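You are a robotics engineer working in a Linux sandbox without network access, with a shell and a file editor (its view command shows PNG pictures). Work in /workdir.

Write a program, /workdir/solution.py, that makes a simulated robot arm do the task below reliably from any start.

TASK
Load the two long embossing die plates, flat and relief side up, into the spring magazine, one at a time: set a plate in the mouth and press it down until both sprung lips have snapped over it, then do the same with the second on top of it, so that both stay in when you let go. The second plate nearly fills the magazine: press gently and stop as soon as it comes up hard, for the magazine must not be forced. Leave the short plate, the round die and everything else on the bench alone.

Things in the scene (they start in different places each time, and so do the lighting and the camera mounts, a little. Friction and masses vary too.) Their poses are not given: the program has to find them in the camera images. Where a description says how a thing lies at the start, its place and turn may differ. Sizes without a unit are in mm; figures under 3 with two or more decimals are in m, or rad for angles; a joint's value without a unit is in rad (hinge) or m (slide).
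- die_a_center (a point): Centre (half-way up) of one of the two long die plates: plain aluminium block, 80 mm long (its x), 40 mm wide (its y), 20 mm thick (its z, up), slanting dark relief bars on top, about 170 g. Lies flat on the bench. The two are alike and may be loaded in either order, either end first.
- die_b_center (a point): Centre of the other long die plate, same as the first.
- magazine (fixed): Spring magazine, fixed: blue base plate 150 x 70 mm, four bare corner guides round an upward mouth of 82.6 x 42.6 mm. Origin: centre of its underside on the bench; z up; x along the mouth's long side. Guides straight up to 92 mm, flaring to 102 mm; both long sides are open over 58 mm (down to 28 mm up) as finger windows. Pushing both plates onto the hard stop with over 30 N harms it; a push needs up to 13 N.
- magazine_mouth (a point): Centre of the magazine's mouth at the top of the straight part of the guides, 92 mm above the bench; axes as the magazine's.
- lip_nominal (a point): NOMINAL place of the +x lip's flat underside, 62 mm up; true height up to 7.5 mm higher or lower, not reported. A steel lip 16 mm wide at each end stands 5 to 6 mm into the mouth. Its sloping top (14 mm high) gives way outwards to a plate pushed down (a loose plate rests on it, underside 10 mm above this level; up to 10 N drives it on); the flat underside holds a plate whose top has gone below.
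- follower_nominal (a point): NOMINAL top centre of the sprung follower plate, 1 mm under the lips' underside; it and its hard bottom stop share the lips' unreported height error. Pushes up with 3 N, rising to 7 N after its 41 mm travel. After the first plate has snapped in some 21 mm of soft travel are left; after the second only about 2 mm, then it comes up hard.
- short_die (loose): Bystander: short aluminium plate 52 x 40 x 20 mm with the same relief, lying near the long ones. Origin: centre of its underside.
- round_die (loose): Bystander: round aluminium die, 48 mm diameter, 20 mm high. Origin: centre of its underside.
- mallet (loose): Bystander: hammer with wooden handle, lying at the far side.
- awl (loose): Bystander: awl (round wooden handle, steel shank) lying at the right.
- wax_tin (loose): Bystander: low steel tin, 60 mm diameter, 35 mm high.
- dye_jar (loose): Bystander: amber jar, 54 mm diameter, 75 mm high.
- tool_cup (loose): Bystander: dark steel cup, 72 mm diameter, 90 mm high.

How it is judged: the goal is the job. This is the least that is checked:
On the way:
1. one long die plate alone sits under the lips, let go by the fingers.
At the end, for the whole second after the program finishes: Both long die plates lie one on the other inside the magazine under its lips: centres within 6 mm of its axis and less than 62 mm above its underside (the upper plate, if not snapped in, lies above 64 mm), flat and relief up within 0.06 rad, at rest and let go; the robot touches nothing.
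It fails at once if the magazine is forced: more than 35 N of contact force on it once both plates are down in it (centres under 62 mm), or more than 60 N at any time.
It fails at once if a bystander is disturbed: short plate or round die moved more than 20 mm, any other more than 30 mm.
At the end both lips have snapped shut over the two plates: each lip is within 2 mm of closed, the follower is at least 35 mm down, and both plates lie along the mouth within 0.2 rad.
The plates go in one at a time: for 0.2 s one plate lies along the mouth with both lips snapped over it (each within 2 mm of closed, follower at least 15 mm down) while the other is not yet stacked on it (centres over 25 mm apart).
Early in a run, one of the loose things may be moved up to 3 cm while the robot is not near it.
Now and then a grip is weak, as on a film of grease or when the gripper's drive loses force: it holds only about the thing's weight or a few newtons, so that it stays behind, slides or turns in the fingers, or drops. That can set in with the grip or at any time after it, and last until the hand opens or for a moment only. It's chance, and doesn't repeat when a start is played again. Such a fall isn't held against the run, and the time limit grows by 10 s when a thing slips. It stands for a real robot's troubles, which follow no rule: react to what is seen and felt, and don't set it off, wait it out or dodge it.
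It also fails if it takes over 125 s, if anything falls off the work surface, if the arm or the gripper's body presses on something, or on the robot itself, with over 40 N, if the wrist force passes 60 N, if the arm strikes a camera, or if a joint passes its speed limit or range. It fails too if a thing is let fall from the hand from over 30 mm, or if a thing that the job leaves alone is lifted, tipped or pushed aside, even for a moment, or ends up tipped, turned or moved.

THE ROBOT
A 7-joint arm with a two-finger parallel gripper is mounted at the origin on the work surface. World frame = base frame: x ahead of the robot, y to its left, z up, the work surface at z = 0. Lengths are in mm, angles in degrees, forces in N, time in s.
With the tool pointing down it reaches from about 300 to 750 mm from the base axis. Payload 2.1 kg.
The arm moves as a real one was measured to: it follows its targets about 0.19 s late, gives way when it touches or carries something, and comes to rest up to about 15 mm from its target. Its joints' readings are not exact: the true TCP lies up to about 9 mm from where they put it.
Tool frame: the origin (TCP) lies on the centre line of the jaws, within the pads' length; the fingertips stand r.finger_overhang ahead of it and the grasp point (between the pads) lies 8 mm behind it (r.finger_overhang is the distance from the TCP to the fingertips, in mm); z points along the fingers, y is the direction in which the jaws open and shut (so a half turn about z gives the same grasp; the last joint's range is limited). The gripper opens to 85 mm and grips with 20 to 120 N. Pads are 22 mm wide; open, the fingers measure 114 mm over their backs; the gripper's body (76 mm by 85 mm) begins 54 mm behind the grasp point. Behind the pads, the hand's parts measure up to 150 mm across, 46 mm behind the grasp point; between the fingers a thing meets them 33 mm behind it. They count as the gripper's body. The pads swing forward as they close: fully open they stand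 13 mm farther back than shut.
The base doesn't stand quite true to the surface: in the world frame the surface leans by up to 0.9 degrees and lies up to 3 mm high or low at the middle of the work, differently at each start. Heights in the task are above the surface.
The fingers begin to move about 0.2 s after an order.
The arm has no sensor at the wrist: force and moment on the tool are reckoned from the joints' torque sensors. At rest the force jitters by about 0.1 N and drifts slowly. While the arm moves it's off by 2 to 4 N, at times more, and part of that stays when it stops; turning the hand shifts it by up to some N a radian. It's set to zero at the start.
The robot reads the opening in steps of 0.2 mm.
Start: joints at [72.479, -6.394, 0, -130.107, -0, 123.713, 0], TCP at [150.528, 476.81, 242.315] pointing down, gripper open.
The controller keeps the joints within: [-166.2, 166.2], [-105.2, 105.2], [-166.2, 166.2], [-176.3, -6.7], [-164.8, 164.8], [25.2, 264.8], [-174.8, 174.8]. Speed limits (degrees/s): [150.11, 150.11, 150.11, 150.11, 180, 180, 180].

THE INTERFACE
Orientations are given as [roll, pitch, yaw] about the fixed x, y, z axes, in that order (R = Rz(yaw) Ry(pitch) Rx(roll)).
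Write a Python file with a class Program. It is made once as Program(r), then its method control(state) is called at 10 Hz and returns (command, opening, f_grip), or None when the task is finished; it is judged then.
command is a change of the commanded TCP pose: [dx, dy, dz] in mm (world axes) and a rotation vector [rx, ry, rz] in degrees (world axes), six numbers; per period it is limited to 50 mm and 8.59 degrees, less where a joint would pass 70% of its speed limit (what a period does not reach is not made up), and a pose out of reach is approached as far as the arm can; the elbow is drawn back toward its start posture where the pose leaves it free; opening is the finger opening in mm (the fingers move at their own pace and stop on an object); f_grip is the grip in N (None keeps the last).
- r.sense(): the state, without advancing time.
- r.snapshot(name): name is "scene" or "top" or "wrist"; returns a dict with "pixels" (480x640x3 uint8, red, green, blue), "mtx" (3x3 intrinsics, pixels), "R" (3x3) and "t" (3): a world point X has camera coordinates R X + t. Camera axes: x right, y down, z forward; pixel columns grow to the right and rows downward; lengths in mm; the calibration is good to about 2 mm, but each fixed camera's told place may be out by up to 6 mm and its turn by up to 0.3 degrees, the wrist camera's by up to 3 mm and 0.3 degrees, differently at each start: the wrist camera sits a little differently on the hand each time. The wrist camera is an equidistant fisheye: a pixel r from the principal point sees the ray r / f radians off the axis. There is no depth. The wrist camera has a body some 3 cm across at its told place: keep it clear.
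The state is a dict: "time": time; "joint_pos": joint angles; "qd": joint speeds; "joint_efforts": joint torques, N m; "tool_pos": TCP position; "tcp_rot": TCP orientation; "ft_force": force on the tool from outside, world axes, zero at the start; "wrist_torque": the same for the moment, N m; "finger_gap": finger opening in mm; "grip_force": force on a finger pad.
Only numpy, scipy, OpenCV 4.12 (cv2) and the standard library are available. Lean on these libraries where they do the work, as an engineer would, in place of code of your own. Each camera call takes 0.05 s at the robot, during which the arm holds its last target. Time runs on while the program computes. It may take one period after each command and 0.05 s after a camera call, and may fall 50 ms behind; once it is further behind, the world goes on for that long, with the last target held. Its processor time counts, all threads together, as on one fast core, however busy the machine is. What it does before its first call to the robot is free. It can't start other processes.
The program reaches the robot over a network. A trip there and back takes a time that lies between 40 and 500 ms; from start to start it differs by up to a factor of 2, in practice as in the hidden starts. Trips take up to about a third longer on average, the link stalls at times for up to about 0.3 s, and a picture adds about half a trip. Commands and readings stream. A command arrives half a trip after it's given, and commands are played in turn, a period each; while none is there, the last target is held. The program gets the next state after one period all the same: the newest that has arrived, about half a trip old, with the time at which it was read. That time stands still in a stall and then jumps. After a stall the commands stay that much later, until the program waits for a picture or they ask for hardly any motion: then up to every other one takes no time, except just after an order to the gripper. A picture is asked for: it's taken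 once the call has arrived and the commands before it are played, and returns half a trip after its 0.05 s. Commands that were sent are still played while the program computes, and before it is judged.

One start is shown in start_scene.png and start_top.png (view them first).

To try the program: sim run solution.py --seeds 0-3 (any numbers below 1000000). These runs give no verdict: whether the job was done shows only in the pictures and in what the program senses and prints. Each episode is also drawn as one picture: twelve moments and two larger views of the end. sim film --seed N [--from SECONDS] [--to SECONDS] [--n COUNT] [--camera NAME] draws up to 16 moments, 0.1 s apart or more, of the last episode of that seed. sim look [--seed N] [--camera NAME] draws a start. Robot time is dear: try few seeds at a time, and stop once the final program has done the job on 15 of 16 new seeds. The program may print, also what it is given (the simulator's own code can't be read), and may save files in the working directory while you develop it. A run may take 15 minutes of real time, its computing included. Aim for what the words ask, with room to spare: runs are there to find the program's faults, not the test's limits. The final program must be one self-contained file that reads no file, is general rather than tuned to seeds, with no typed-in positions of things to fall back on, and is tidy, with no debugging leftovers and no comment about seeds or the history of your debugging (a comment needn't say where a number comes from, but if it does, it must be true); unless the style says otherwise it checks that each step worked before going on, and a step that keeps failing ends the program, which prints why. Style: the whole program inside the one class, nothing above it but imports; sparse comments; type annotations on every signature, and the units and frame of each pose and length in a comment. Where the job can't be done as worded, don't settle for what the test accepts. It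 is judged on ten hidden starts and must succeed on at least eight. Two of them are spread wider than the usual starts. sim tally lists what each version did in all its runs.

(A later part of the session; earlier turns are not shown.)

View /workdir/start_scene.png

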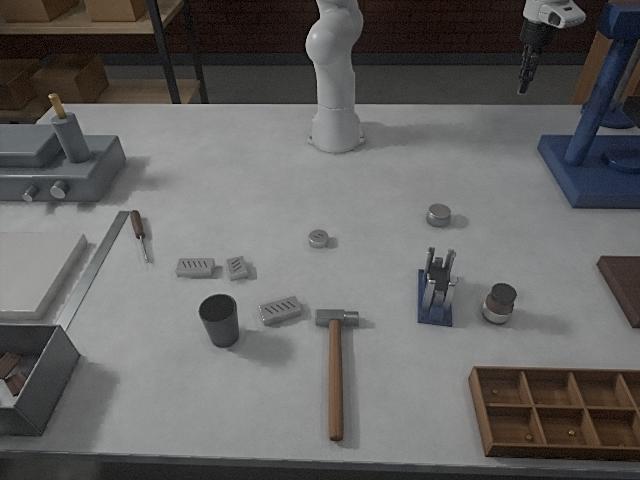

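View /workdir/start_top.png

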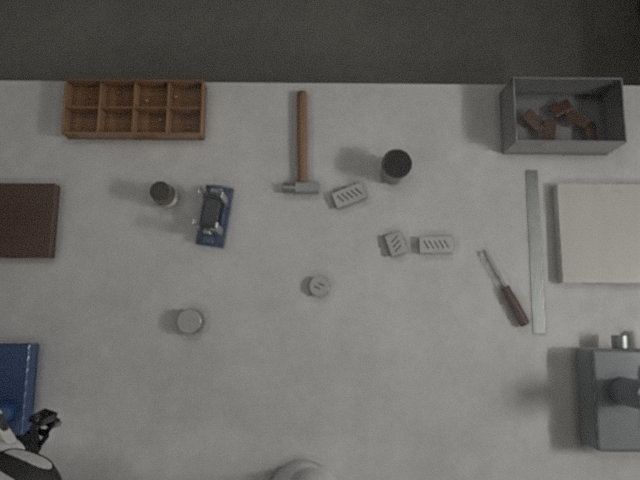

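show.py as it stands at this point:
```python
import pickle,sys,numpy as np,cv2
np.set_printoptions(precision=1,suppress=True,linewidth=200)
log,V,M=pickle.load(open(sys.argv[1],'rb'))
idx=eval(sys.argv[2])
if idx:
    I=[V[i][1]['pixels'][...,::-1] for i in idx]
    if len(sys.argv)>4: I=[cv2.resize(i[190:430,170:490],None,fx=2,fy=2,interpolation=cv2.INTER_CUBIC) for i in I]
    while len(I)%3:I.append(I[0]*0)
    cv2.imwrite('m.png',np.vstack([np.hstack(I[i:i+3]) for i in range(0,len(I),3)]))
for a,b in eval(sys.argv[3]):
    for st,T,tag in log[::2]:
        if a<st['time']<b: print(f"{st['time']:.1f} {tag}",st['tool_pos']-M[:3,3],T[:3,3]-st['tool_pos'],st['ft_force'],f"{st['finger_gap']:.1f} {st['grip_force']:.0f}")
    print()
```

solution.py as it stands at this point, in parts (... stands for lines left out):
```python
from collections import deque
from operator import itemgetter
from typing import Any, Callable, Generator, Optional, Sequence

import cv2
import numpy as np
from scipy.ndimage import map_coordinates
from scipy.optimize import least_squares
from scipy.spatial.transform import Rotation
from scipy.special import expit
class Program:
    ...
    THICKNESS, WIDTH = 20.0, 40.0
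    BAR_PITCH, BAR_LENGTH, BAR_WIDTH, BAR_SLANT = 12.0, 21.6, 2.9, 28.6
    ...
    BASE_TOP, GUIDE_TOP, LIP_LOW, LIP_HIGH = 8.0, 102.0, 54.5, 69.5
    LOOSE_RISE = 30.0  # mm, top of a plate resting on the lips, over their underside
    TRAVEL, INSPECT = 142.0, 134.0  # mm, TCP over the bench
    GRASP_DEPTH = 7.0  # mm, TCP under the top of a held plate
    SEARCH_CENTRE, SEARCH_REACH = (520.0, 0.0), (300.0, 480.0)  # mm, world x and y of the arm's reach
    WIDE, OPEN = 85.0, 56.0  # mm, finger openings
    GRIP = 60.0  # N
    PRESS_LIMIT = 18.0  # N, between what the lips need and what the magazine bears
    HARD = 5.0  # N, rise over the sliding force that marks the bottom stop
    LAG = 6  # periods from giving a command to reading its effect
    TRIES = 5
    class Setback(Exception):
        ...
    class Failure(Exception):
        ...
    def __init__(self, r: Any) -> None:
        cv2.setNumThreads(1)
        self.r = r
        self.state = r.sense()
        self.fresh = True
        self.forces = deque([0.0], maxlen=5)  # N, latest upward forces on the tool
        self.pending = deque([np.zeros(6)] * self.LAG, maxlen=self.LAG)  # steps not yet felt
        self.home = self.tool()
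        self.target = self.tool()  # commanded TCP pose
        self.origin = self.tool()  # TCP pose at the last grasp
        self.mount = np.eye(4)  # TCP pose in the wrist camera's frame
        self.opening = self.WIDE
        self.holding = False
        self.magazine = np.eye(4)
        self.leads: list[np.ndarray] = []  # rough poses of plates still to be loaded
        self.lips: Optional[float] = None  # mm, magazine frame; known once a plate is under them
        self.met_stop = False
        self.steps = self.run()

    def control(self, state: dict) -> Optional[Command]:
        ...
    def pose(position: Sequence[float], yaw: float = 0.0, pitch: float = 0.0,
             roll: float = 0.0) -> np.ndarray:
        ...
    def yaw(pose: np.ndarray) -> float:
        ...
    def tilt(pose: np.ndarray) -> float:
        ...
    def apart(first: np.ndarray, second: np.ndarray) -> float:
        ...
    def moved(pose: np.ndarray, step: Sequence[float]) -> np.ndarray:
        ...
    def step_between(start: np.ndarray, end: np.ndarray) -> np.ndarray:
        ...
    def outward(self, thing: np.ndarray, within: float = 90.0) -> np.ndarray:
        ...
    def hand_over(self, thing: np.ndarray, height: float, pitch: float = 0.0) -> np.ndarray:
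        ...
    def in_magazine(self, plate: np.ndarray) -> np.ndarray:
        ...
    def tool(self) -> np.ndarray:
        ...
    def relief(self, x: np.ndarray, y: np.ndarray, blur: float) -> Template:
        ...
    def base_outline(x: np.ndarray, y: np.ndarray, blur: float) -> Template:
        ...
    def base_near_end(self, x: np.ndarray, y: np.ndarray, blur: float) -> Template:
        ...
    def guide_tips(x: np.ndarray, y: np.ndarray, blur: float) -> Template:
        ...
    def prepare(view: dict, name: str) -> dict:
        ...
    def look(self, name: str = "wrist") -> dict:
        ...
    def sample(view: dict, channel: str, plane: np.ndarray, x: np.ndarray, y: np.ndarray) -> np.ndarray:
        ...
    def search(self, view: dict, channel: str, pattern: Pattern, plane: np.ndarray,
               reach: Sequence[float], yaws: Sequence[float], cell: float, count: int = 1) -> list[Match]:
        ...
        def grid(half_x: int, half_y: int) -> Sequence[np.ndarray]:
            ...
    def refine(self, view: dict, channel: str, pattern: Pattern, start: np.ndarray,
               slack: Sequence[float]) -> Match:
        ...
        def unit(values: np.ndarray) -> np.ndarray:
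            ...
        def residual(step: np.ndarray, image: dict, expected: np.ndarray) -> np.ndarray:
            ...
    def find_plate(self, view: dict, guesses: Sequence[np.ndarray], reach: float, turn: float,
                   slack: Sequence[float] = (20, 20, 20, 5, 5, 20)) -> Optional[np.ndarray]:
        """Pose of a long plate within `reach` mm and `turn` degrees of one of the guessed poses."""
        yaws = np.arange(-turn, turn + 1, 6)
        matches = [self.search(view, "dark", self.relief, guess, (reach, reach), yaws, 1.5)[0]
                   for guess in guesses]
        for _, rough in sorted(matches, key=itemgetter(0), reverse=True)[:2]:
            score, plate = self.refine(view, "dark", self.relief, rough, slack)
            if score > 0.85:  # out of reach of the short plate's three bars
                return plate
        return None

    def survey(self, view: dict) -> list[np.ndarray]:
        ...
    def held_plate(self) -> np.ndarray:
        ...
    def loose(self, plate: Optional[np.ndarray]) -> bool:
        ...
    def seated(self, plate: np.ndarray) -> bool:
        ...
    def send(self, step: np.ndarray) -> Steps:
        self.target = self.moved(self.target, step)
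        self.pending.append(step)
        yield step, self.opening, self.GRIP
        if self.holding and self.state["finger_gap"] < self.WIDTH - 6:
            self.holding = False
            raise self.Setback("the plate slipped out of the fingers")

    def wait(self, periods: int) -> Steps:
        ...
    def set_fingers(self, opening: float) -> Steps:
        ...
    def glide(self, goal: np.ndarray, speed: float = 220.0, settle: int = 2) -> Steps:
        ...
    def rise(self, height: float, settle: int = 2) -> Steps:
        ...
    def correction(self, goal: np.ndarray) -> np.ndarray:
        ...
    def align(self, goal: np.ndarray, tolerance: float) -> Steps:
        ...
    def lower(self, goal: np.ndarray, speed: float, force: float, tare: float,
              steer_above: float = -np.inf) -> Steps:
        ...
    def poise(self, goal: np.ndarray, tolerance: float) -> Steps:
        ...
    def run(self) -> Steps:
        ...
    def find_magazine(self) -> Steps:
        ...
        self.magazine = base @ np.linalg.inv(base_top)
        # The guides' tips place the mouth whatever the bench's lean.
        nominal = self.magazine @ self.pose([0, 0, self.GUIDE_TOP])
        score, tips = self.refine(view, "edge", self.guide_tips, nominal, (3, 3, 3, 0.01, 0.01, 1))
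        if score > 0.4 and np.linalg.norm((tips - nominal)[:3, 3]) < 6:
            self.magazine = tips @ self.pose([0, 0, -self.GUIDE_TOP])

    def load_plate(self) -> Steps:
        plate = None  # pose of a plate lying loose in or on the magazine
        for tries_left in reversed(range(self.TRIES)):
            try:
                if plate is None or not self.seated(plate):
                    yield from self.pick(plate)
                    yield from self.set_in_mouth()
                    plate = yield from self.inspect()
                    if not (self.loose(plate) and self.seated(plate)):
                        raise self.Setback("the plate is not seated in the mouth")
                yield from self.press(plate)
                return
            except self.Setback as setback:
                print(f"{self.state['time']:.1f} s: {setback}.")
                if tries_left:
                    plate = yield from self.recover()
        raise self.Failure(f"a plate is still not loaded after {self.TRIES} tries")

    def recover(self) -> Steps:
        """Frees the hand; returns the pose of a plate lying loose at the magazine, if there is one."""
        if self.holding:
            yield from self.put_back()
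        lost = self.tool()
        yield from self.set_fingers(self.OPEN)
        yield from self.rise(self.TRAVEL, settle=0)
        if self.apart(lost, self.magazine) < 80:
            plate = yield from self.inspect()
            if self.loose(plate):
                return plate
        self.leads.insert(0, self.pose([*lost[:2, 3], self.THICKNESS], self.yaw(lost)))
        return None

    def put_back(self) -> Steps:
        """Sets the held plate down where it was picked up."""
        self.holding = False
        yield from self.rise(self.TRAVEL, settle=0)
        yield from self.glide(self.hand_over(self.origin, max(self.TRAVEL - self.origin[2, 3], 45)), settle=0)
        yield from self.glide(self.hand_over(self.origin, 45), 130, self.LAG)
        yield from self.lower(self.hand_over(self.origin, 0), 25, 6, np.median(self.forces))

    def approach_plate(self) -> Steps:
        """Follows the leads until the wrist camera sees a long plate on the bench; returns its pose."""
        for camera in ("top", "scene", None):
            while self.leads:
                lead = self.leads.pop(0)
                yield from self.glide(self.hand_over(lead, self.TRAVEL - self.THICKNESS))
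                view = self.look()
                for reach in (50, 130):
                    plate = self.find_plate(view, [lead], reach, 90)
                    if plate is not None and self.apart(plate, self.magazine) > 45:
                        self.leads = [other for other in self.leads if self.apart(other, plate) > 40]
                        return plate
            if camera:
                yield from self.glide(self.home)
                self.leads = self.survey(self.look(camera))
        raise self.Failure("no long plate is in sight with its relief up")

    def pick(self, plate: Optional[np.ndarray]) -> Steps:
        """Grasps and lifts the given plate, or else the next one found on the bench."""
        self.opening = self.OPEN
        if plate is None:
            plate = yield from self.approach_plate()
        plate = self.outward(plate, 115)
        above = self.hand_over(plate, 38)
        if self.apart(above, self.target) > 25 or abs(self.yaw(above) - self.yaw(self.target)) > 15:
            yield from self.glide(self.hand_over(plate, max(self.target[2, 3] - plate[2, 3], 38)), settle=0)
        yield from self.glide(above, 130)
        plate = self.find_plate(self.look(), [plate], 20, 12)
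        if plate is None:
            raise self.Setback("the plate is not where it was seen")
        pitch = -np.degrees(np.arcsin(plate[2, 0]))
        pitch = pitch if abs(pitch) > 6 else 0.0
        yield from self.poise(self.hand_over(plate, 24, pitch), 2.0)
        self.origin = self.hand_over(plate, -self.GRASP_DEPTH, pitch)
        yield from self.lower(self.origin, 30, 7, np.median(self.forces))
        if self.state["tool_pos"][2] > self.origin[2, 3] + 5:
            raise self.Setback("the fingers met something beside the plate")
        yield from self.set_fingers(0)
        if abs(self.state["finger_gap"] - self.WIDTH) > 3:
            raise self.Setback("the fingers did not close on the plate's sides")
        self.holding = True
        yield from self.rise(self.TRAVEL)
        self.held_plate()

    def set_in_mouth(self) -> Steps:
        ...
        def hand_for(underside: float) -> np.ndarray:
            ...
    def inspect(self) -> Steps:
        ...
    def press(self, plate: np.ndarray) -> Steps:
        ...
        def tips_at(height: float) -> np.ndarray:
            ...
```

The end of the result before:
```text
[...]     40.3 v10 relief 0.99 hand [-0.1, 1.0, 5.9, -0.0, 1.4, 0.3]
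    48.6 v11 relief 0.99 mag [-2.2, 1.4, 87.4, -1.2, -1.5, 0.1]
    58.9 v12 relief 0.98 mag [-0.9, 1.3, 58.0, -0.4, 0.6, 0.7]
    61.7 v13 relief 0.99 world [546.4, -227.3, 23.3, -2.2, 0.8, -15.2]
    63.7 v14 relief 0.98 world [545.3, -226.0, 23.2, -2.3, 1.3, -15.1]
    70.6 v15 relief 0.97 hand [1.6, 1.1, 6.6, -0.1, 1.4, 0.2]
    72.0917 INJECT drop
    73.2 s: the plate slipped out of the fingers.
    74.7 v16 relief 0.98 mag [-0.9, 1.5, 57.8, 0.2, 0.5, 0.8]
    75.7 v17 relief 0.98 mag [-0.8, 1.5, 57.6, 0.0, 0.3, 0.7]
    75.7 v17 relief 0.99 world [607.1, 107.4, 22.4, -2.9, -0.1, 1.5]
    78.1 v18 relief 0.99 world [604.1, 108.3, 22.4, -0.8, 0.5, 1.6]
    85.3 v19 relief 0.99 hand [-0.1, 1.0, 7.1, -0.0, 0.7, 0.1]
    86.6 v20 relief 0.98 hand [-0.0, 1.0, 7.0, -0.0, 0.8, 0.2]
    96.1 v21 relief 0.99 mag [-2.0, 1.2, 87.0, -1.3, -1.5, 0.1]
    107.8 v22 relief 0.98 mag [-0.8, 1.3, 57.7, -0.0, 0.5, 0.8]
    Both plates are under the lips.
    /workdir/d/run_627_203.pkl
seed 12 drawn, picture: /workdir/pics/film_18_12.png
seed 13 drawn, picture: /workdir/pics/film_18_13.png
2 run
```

```bash
cd /workdir; python3 show.py d/run_570_-6.pkl [6,7,16,17,18,19] "[(16,19.5),(62,65)]"; cp m.png m2.png;  python3 show.py d/run_415_107.pkl [15,16,17,18,19,20] "[]"
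```

View /workdir/m2.png

View /workdir/pics/film_16_11.png

```text
16.1  [  12.3 -255.8  130.4] [-8.4 96.8 11.6] [ 1.6 -0.4 -2. ] 38.5 63
16.3  [  13.1 -227.6  129.1] [-10.5 120.5  12.9] [ 1.1 -0.8 -3. ] 38.5 63
16.5  [  13.4 -180.6  132.9] [-12.  121.5   9.1] [ 2.  -0.2  0.3] 43.1 0
16.6  [  11.8 -128.3  136.7] [-11.3 105.9   5.3] [ 1.7 -0.7 -0.2] 43.1 0
16.9  [  8.5 -74.  137. ] [-8.2 63.9  5. ] [1.4 0.9 0.5] 29.8 0
17.1  [  5.3 -31.9 136.7] [-5.1 21.7  5.3] [ 0.6  1.7 -0.6] 0.6 0
17.3  [  3.2  -7.3 136.9] [-3.  -2.8  5.1] [ 1.3  1.5 -0.1] 0.0 0
17.5  [  2.6  -5.7 137. ] [-2.4 -4.4  5. ] [ 1.4 -0.  -1.1] 28.4 0
17.7  [  2.6  -8.  136.9] [-2.4 -0.7  3.9] [ 1.2  0.8 -0.3] 55.7 0
17.9  [  2.6  -8.9 136.8] [-2.5  7.4 -1.7] [ 1.3  1.2 -0.9] 56.1 0
18.1  [  2.6  -8.4 136.6] [-2.2  4.8 -2. ] [ 1.   0.7 -0.6] 56.1 0
19.2  [  0.    0.9 131.7] [  3.3 -29.7   6.5] [0.5 0.1 0.1] 56.1 0
19.4  [ -0.   -0.3 131.6] [  6.9 -59.8  11. ] [ 0.2  0.7 -0.3] 56.1 0

62.1  [ -42.4 -234.3  130.2] [ 20.  130.8  11.8] [ 0.5 -0.4 -1.7] 38.7 61
62.2  [ -32.6 -182.8  131.6] [ 20.4 126.6  10.4] [ 1.4  0.  -1.7] 38.7 61
62.5  [ -22.7 -126.2  132.7] [ 18.1 105.2   9.3] [ 2.2  0.1 -3.1] 38.7 61
62.7  [-13.4 -72.  133.2] [12.9 69.6  8.8] [ 1.6  1.5 -1.6] 38.7 61
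62.9  [ -9.  -30.8 133.5] [ 9.  30.8  8.5] [ 2.7  0.5 -2.3] 38.7 61
63.0  [ -7.3  -6.8 134.1] [6.8 4.4 8. ] [ 1.5  0.7 -3. ] 38.7 61
63.6  [ -2.7   1.8 137.8] [ -1.9 -22.8   4.4] [ 1.7  1.9 -0.2] 43.1 0
63.8  [ -2.7   1.1 137.8] [ -9.5 -57.3   4.7] [1.2 2.3 0. ] 43.1 0
64.0  [ -3.   -9.2 137.5] [-19.4 -94.4   5.4] [1.9 1.1 0.6] 29.8 0
64.2  [ -4.7 -37.  136.8] [ -29.3 -120.4    6.5] [ 1.5  2.3 -0.2] 0.6 0
64.4  [-11.7 -81.  136.3] [ -34.  -130.2    7.5] [1.1 0.4 0.4] 0.0 0
64.6  [ -24.5 -138.7  137. ] [ -31.4 -119.8    7.2] [ 0.8 -0.3  0.2] 0.0 0
64.8  [ -41.3 -192.   137.4] [ -22.2 -101.6    7.1] [ 2.1  1.  -0.2] 0.0 0

Traceback (most recent call last):
  File "/workdir/show.py", line 6, in <module>
    I=[V[i][1]['pixels'][...,::-1] for i in idx]
       ~^^^
IndexError: list index out of range
```

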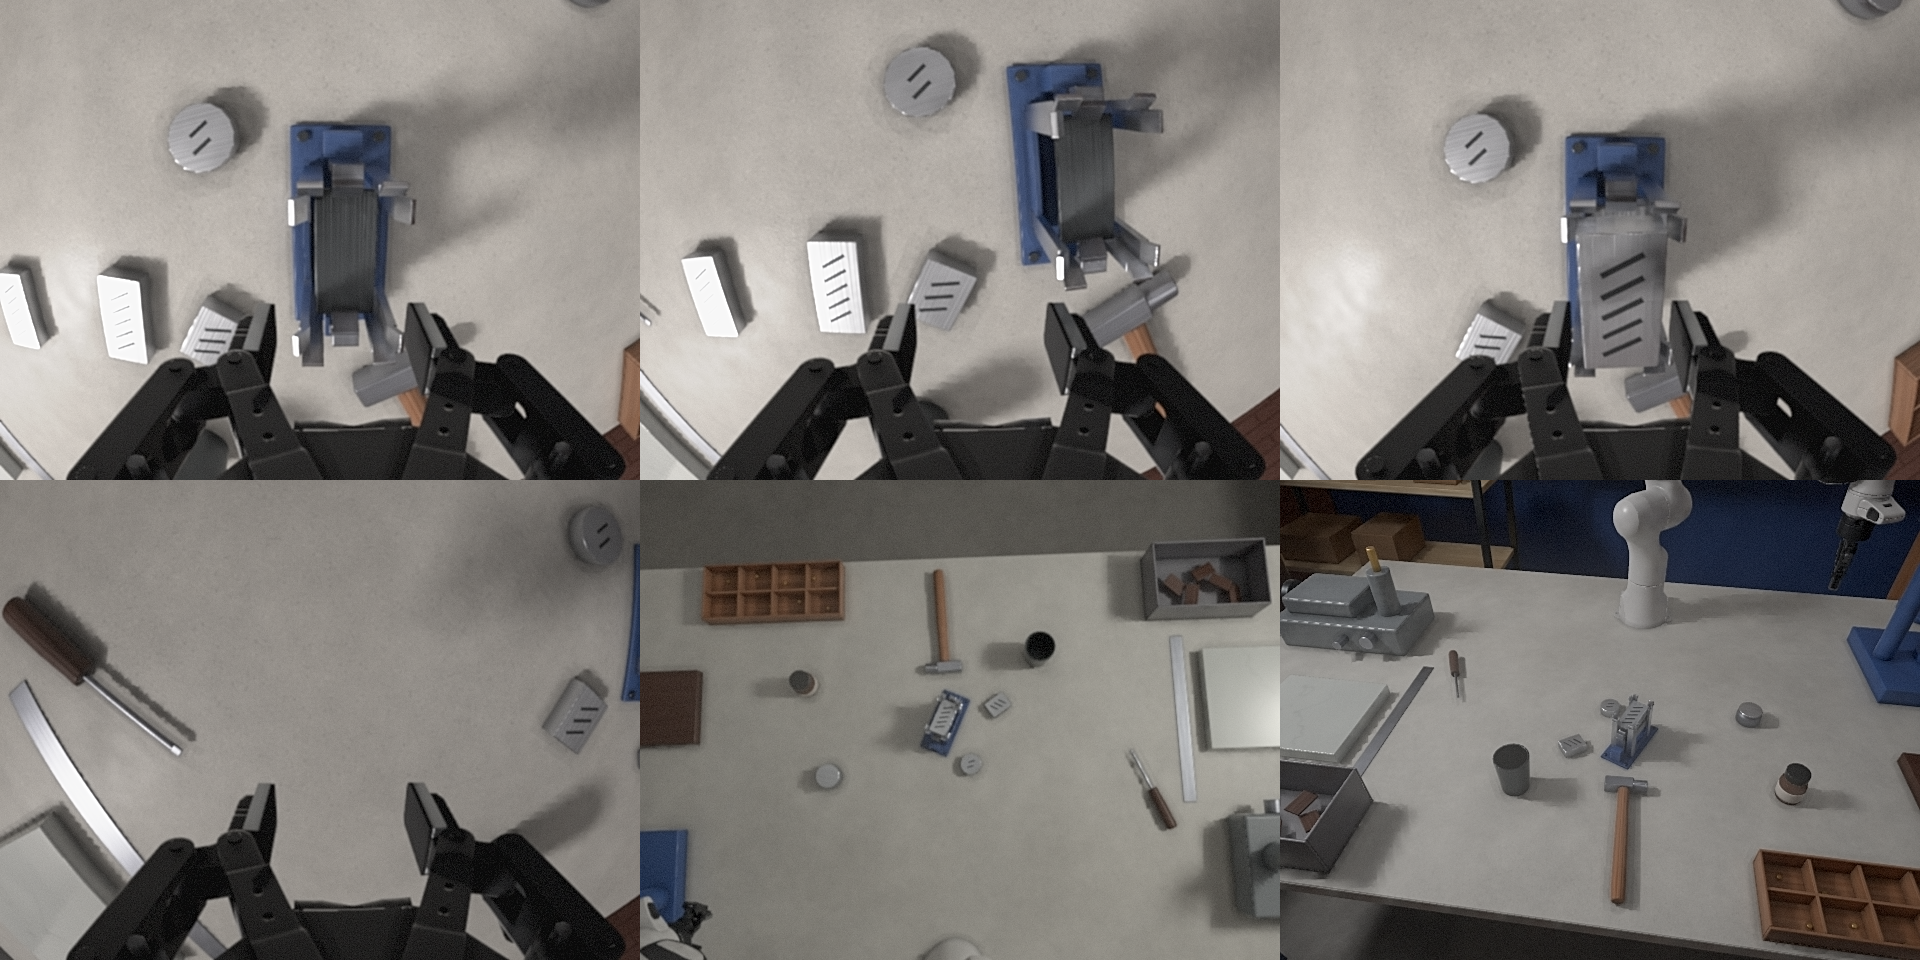

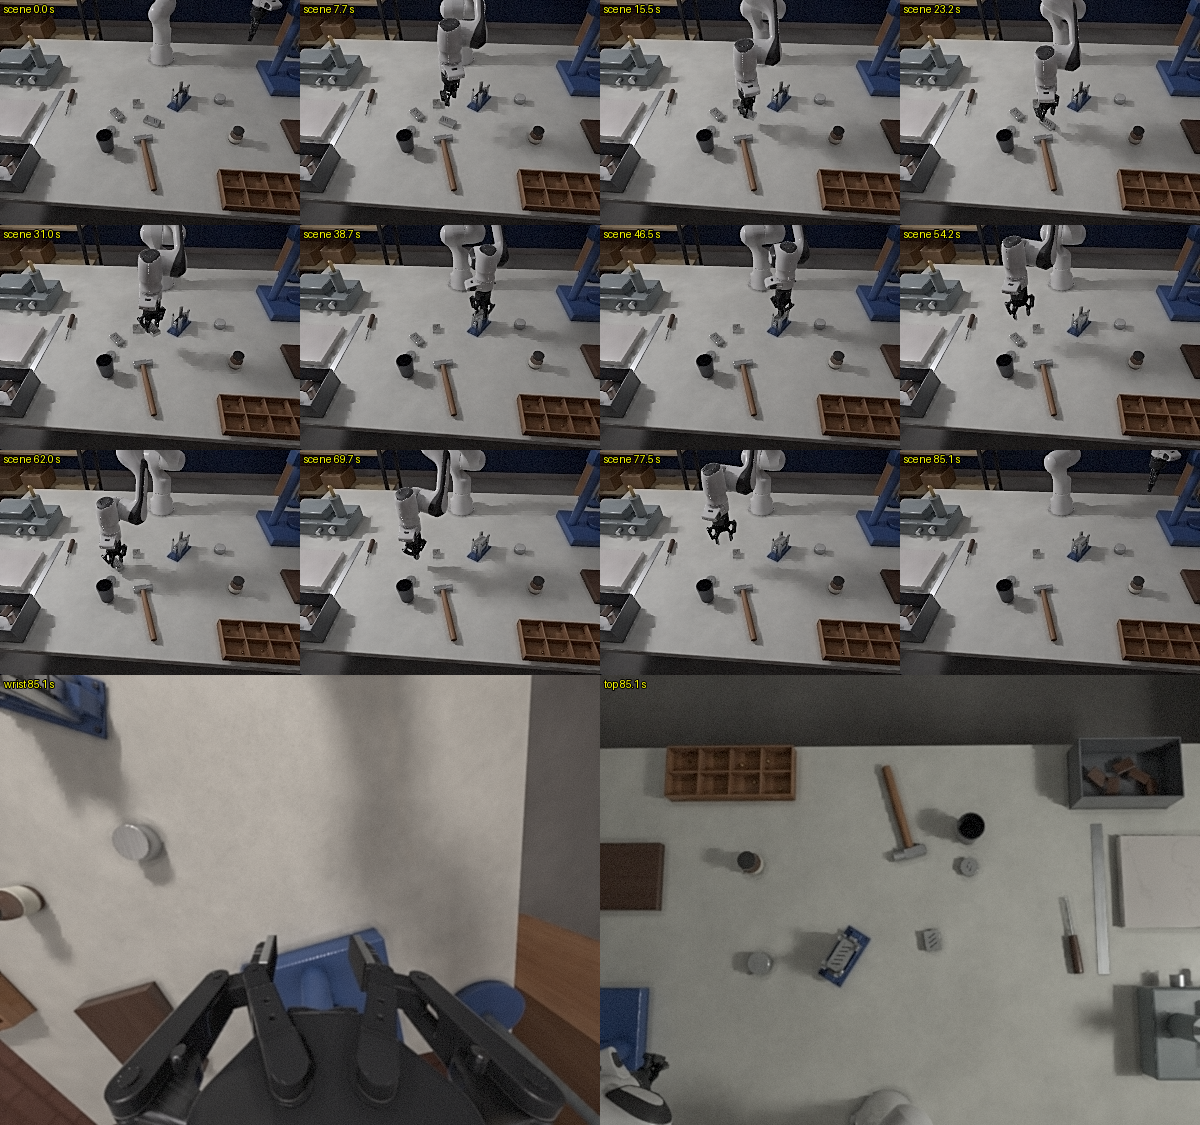

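```bash
cd /workdir; python3 - <<'E'
s=open('solution.py').read()
def rep(a,b):
    global s
    assert a in s,a
    s=s.replace(a,b)
a=s.index("    def load_plate");b=s.index("    def pick(")
s=s[:a]+'''    def load_plate(self) -> Steps:
        for tries_left in reversed(range(self.TRIES)):
            try:
                plate = yield from self.next_plate()
                if not self.seated(plate):
                    yield from self.pick(plate)
                    yield from self.set_in_mouth()
                    plate = yield from self.inspect()
                    if not (self.loose(plate) and self.seated(plate)):
                        raise self.Setback("the plate is not seated in the mouth")
                yield from self.press(plate)
                return
            except self.Setback as setback:
                print(f"{self.state['time']:.1f} s: {setback}.")
                if tries_left:
                    yield from self.recover()
        raise self.Failure(f"a plate is still not loaded after {self.TRIES} tries")

    def recover(self) -> Steps:
        """Frees the hand and notes where the plate should be looked for."""
        with suppress(self.Setback):
            yield from self.put_back()
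        self.holding = False
        yield from self.set_fingers(self.OPEN)
        yield from self.rise(self.TRAVEL, settle=0)
        lead = self.pose([*self.last_known[:2, 3], self.THICKNESS], self.yaw(self.last_known))
        self.leads.insert(0, lead)

    def put_back(self) -> Steps:
        """Sets the plate down where it was picked up, if it proves still to be in the fingers."""
        if self.holding:
            yield from self.wait(self.LAG)
            yield from self.rise(self.TRAVEL, settle=0)
            clear = max(self.TRAVEL - self.origin[2, 3], 45)
            yield from self.glide(self.hand_over(self.origin, clear), settle=0)
            yield from self.glide(self.hand_over(self.origin, 45), 130, self.LAG)
            yield from self.lower(self.hand_over(self.origin, 0), 25, 6, np.median(self.forces))

    def next_plate(self) -> Steps:
        """Follows the leads until the wrist camera sees a plate to be loaded; returns its pose."""
        self.opening = self.OPEN
        for source in ("leads", "top", "magazine", "scene"):
            if source == "magazine":
                self.leads = [self.magazine @ self.pose([0, 0, self.THICKNESS])]
            elif source != "leads":
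                yield from self.glide(self.home)
                self.leads = self.survey(self.look(source))
            while self.leads:
                plate = yield from self.follow(self.leads.pop(0))
                if plate is not None:
                    self.leads = [lead for lead in self.leads if self.apart(lead, plate) > 40]
                    self.last_known = plate
                    return plate
        raise self.Failure("no long plate is in sight with its relief up")

    def follow(self, lead: np.ndarray) -> Steps:
        """Looks for a plate around the pose `lead`; returns its pose, or None."""
        if self.apart(lead, self.magazine) < 70:
            plate = yield from self.inspect()
            if self.loose(plate):
                return plate
        yield from self.glide(self.hand_over(lead, self.TRAVEL - self.THICKNESS))
        view = self.look()
        for reach in (50, 140):
            plate = self.find_plate(view, [lead], reach, 90)
            if plate is not None and self.apart(plate, self.magazine) > 45:
                return plate
        return None

'''+s[b:]
rep('''    def pick(self, plate: Optional[np.ndarray]) -> Steps:
        """Grasps and lifts the given plate, or else the next one found on the bench."""
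        self.opening = self.OPEN
        if plate is None:
            plate = yield from self.approach_plate()
''','''    def pick(self, plate: np.ndarray) -> Steps:
        """Grasps the plate across its middle and lifts it."""
''')
rep("from collections import deque\n","from collections import deque\nfrom contextlib import suppress\n")
rep('''        if self.holding and self.state["finger_gap"] < self.WIDTH - 6:
''','''        if self.holding and self.state["grip_force"] > 1:
            self.last_known = self.tool()
        if self.holding and self.state["finger_gap"] < self.WIDTH - 6:
''')
rep("        self.mount = np.eye(4)","        self.last_known = self.tool()  # pose at which the plate in work was last seen or felt\n        self.mount = np.eye(4)")
rep("if score > 0.85:  # out of reach of the short plate's three bars","if score > 0.9:  # takes all five bars: the short plate, or a fit one bar off, falls short")
open('solution.py','w').write(s)
E
sed -i 's/s.until=st\[.time.\]+.5/s.until=st["time"]+.3/' fault.py
(cat solution.py devtail.py fault.py; echo "FAULTS=(1,25)") > devA.py
sim run devA.py --seeds 10,11,14 | grep -v "lower(" 
```

```bash
cd /workdir; rm -f looks.txt; for s in $(seq 100 123); do sim look --seed $s --camera top | awk '{print $2}' >> looks.txt; done
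cat > v9.py <<'E'
exec(open('v4.py').read().split('for k in')[0])
T=[]
for n in open('looks.txt').read().split():
    px=cv2.imread(n);T.append(px[60:400,100:560])
    v=P.prepare({**sh[0][1],'pixels':px[...,::-1]},'top')
    a=P.search(v,'dark',P.relief,P.pose([520,0,20]),(300,480),np.arange(-90,90,6),2,4)
    b=P.search(v,'blue',P.base_outline,P.pose([520,0,8]),(300,480),np.arange(-90,90,5),3,2)
    print([round(x[0],2) for x in a],[round(x[0],2) for x in b],round(P.yaw(b[0][1])),b[0][1][:2,3],[round(P.apart(x[1],b[0][1])) for x in a[:2]])
cv2.imwrite('m.png',np.vstack([np.hstack(T[i:i+4]) for i in range(0,24,4)]))
E
python3 v9.py
```

View /workdir/m.png

```text
seed 10: ran (61.39 s, 2.34 s of it while the program computed)
  peaks (forces smoothed over 0.04 s; joint_speed as a share of its limit): {'wrist_N': 6.6, 'joint_speed': 0.2}
  printed:
    4.8 v2 base_near_end 0.97 world [567.2, -6.4, 9.1, 0.0, 0.0, -23.9]
    4.8 v2 guide_tips 0.51 world [570.5, -6.8, 99.3, -0.0, -0.0, -23.7]
    7.0 v3 relief 0.99 world [575.8, -275.5, 19.3, -0.6, -0.2, -44.6]
    8.6 v4 relief 0.98 world [575.4, -273.1, 20.2, -1.5, 0.4, -44.7]
    15.3 v5 relief 0.98 hand [0.1, -2.3, 5.4, -0.0, -0.2, -0.2]
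    16.8833 INJECT drop
    17.6 v6 relief 0.98 hand [-4.4, -2.5, -24.8, 0.0, -10.6, -0.2]
    17.6 s: the plate has shifted in the fingers.
    19.6 v7 relief 0.99 mag [-3.5, 1.4, 89.4, -2.4, -10.1, -0.3]
    29.8 v8 relief 0.99 mag [-1.7, 1.7, 66.5, -1.2, 0.6, -0.1]
    32.2 v9 relief 0.99 world [502.7, -323.7, 19.2, -0.7, -0.3, -25.5]
    33.9 v10 relief 0.99 world [502.4, -321.4, 19.9, -1.2, 0.3, -25.3]
    40.8 v11 relief 0.98 hand [1.5, -2.2, 5.6, -0.0, -0.0, 0.3]
    42.2667 INJECT drop
    43.2 v12 relief 0.22 hand [190.7, -37.3, -288.3, 13.9, -84.7, -15.2]
    43.2 v12 relief 0.16 hand [41.0, -22.0, -92.7, -1.1, -28.2, 3.5]
    43.2 s: the plate has shifted in the fingers.
    45.1 v13 relief 0.25 mag [12.4, -16.8, 87.3, -35.0, -35.9, 4.2]
    45.1 v13 relief 0.25 mag [12.6, -16.8, 87.0, -34.7, -35.5, 4.2]
    45.1 v13 relief 0.41 mag [2.9, -35.2, 124.9, 7.6, 20.3, 55.1]
    45.1 v13 relief 0.44 mag [20.1, -17.4, 112.2, 6.7, 15.6, 53.8]
    46.5 v14 relief 0.35 mag [23.0, -10.1, 21.8, 1.0, 20.6, 61.9]
    46.5 v14 relief 0.57 world [451.4, -54.0, 42.7, 34.5, 7.4, -20.8]
    54.4 v16 relief 0.17 mag [-11.1, 8.9, 124.0, 9.2, 6.5, 2.4]
    54.4 v16 relief 0.22 mag [8.8, -17.5, 93.0, -30.1, -21.7, 3.0]
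    54.4 v16 relief 0.39 mag [3.8, -27.0, 124.6, 2.8, 7.3, 55.7]
    54.4 v16 relief 0.45 mag [11.3, -17.8, 118.9, 16.0, 8.0, 54.5]
    55.7 v17 relief 0.38 mag [-36.4, 10.1, 25.6, 35.9, 11.6, 64.6]
    55.7 v17 relief 0.72 world [608.1, -136.8, 32.7, -3.0, 1.8, -55.9]
    Giving up: no long plate is in sight with its relief up.
    /workdir/d/run_570_-6.pkl
seed 11: ran (68.33 s, 2.59 s of it while the program computed)
  peaks (forces smoothed over 0.04 s; joint_speed as a share of its limit): {'wrist_N': 8.17, 'joint_speed': 0.51}
  printed:
    4.2 v2 base_near_end 0.94 world [415.9, 106.7, 1.6, -0.0, 0.0, -32.0]
    4.2 v2 guide_tips 0.54 world [415.1, 107.3, 97.1, 0.0, -0.0, -31.8]
    7.0 v3 relief 0.99 world [579.3, -52.2, 17.5, -1.5, 0.6, 66.1]
    9.2 v4 relief 0.98 world [578.4, -51.1, 17.0, -0.9, 0.6, 66.3]
    16.6 v5 relief 0.98 hand [0.5, 0.6, 7.3, -0.0, 1.1, -0.2]
    18.6083 INJECT drop
    19.3 v6 relief 0.61 hand [12.5, 1.2, -24.4, -0.1, -0.2, -1.1]
    19.3 v6 relief 0.59 hand [29.9, 1.1, -31.8, -0.0, -8.1, -1.9]
    19.3 s: the plate has shifted in the fingers.
    21.8 v7 relief 0.99 mag [-1.8, -1.0, 83.5, -1.1, -12.0, -0.4]
    32.3 v8 relief 0.99 mag [0.8, 1.2, 57.2, -0.1, -1.0, -0.1]
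    34.9 v9 relief 0.99 world [535.4, -212.8, 18.5, -2.4, 1.0, 42.7]
    36.5 v10 relief 0.99 world [535.1, -211.6, 18.4, -1.8, 1.2, 43.0]
    43.5 v11 relief 0.99 hand [0.2, 0.4, 7.2, -0.0, 1.5, 0.1]
    45.0917 INJECT drop
    46.1 v12 relief 0.15 hand [-8.4, -11.1, -5.4, -0.9, -20.6, 3.5]
    46.1 v12 relief 0.15 hand [-8.6, -11.1, -5.1, -0.9, -20.8, 3.5]
    46.1 s: the plate has shifted in the fingers.
    48.0 v13 relief 0.20 mag [13.9, 16.4, 86.3, -41.1, -17.8, -0.7]
    48.0 v13 relief 0.22 mag [30.8, 22.4, 39.4, -28.8, -8.5, -1.1]
    48.0 v13 relief 0.42 mag [35.5, 28.5, 96.2, -2.1, -4.0, 76.6]
    48.0 v13 relief 0.42 mag [35.6, 28.5, 96.1, -2.1, -4.2, 76.7]
    49.6 v14 relief 0.39 mag [14.2, -24.6, 59.5, -15.3, 14.6, 58.1]
    49.6 v14 relief 0.39 mag [14.2, -24.6, 59.5, -15.3, 14.6, 58.1]
    51.6 v15 relief 0.72 world [449.4, -123.8, 26.1, -2.6, 4.3, 9.9]
    51.6 v15 relief 0.72 world [449.4, -123.8, 26.1, -2.6, 4.3, 9.9]
    60.0 v17 relief 0.72 world [448.0, -124.2, 30.0, -4.0, 5.7, 9.5]
    60.0 v17 relief 0.72 world [448.0, -124.2, 30.0, -4.0, 5.7, 9.5]
    61.9 v18 relief 0.55 mag [6.5, -7.9, 53.0, 80.9, 1.1, 3.4]
    61.9 v18 relief 0.55 mag [6.5, -7.9, 53.0, 80.9, 1.1, 3.4]
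    61.9 v18 relief 0.44 mag [18.6, 17.4, 121.8, 18.1, -4.3, -86.5]
    61.9 v18 relief 0.44 mag [12.8, 14.7, 125.8, 26.5, -3.1, -91.3]
    63.3 v19 relief 0.35 world [367.2, 125.5, 26.5, 10.5, 6.9, -57.7]
    63.3 v19 relief 0.35 world [367.2, 125.5, 26.5, 10.5, 6.9, -57.7]
    Giving up: no long plate is in sight with its relief up.
    /workdir/d/run_415_107.pkl
seed 14: ran (76.85 s, 1.32 s of it while the program computed)
  peaks (forces smoothed over 0.04 s; joint_speed as a share of its limit): {'wrist_N': 12.81, 'joint_speed': 0.27}
  printed:
    5.2 v2 base_near_end 0.95 world [682.5, 37.8, 10.6, 0.0, 0.0, 24.7]
    5.2 v2 guide_tips 0.68 world [682.1, 41.0, 103.5, -0.0, -0.0, 24.9]
    8.3 v3 relief 0.98 world [548.0, -345.2, 23.7, -0.7, -1.7, -91.8]
    9.9 v4 relief 0.94 world [548.2, -342.9, 23.7, -1.3, -1.2, -91.8]
    17.0 v5 relief 0.91 hand [-0.2, 0.2, 4.2, -0.0, -2.6, 0.0]
    19.5167 INJECT drop
    20.2 v6 relief 0.96 hand [-1.6, -0.7, -23.1, 0.2, -0.0, 2.6]
    20.2 s: the plate has shifted in the fingers.
    22.6 v7 relief 0.98 mag [0.3, -4.4, 97.6, 34.2, -0.4, 0.2]
    23.7 v8 relief 0.98 mag [0.0, -4.4, 98.0, 34.5, -0.2, 0.2]
    29.8 v9 relief 0.65 hand [-2.9, -4.5, 5.2, 0.6, -5.9, -6.4]
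    29.8 v9 relief 0.65 hand [-3.7, -4.3, 6.4, 1.1, -4.9, -6.7]
    29.8 s: the plate has shifted in the fingers.
    38.0 v10 relief 0.98 mag [-0.3, -4.7, 98.3, 33.7, 0.0, 0.3]
    39.0 v11 relief 0.98 mag [-0.2, -4.7, 98.2, 33.9, -0.2, 0.2]
    44.9 s: the fingers met something beside the plate.
    47.2 v12 relief 0.98 mag [-0.1, -4.7, 98.1, 33.5, -0.1, 0.3]
    48.2 v13 relief 0.98 mag [0.0, -4.7, 97.8, 34.4, -0.4, 0.1]
    50.2   align 1.6s [-2.5, -0.2, -0.2, 0.0, 0.3, 0.0]
    57.4 v14 relief 0.64 hand [-3.3, -4.2, 5.2, 0.5, -4.9, -6.6]
    57.4 v14 relief 0.65 hand [-3.5, -4.2, 5.6, 1.0, -4.4, -6.6]
    57.4 s: the plate has shifted in the fingers.
    66.0 v15 relief 0.98 mag [-0.1, -2.6, 99.4, 39.9, -0.4, -0.0]
    67.1 v16 relief 0.98 mag [-0.0, -2.6, 99.5, 40.7, -0.3, 0.1]
    75.3 v17 relief 0.64 hand [-2.4, -4.7, 4.0, 0.5, -4.6, -5.7]
    75.3 v17 relief 0.64 hand [-2.6, -4.6, 4.3, 0.5, -4.5, -5.8]
    75.3 s: the plate has shifted in the fingers.
    Giving up: a plate is still not loaded after 5 tries.
    /workdir/d/run_682_41.pkl
seed 10 drawn, picture: /workdir/pics/film_21_10.png
seed 11 drawn, picture: /workdir/pics/film_21_11.png
seed 14 drawn, picture: /workdir/pics/film_21_14.png
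3 run
```

```text
[0.85, 0.84, 0.61, 0.4] [0.71, 0.36] -30 [577.  81.] [323, 187]
[0.89, 0.83, 0.62, 0.49] [0.74, 0.47] 5 [643. 237.] [411, 277]
[0.88, 0.84, 0.58, 0.43] [0.78, 0.38] -15 [466. 159.] [204, 382]
[0.91, 0.91, 0.59, 0.41] [0.81, 0.46] 25 [433. 198.] [372, 477]
[0.86, 0.82, 0.6, 0.42] [0.75, 0.44] -25 [625. 195.] [562, 364]
[0.91, 0.9, 0.59, 0.43] [0.74, 0.46] 5 [565. 150.] [224, 530]
[0.91, 0.87, 0.57, 0.4] [0.75, 0.44] -5 [628.  15.] [365, 255]
[0.86, 0.85, 0.58, 0.43] [0.7, 0.46] 15 [673.  39.] [311, 273]
[0.9, 0.88, 0.58, 0.43] [0.78, 0.45] -10 [610. 150.] [536, 271]
[0.92, 0.82, 0.6, 0.39] [0.78, 0.45] -10 [619. 153.] [306, 484]
[0.91, 0.89, 0.62, 0.43] [0.69, 0.39] 0 [658.  33.] [318, 370]
[0.88, 0.88, 0.6, 0.43] [0.81, 0.44] 10 [553. 159.] [505, 371]
[0.9, 0.85, 0.6, 0.41] [0.84, 0.46] -30 [496. 120.] [264, 375]
[0.91, 0.87, 0.59, 0.41] [0.76, 0.41] 10 [502. 129.] [345, 112]
[0.81, 0.76, 0.53, 0.39] [0.79, 0.46] 15 [562. 198.] [443, 354]
[0.87, 0.83, 0.6, 0.4] [0.71, 0.41] 25 [610. 207.] [538, 338]
[0.87, 0.84, 0.57, 0.39] [0.7, 0.42] 30 [469.  81.] [442, 352]
[0.88, 0.86, 0.63, 0.42] [0.8, 0.45] -10 [487. 123.] [400, 330]
[0.9, 0.88, 0.64, 0.39] [0.83, 0.45] -20 [568. 144.] [458, 178]
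[0.9, 0.88, 0.6, 0.41] [0.76, 0.47] -25 [577.  51.] [185, 259]
[0.89, 0.87, 0.6, 0.44] [0.78, 0.47] 10 [496. 153.] [236, 435]
[0.9, 0.88, 0.64, 0.4] [0.7, 0.39] 5 [607. -36.] [195, 334]
[0.89, 0.85, 0.57, 0.38] [0.69, 0.37] -20 [652. 165.] [335, 470]
[0.93, 0.89, 0.62, 0.38] [0.83, 0.48] -20 [433.  36.] [214, 404]
```

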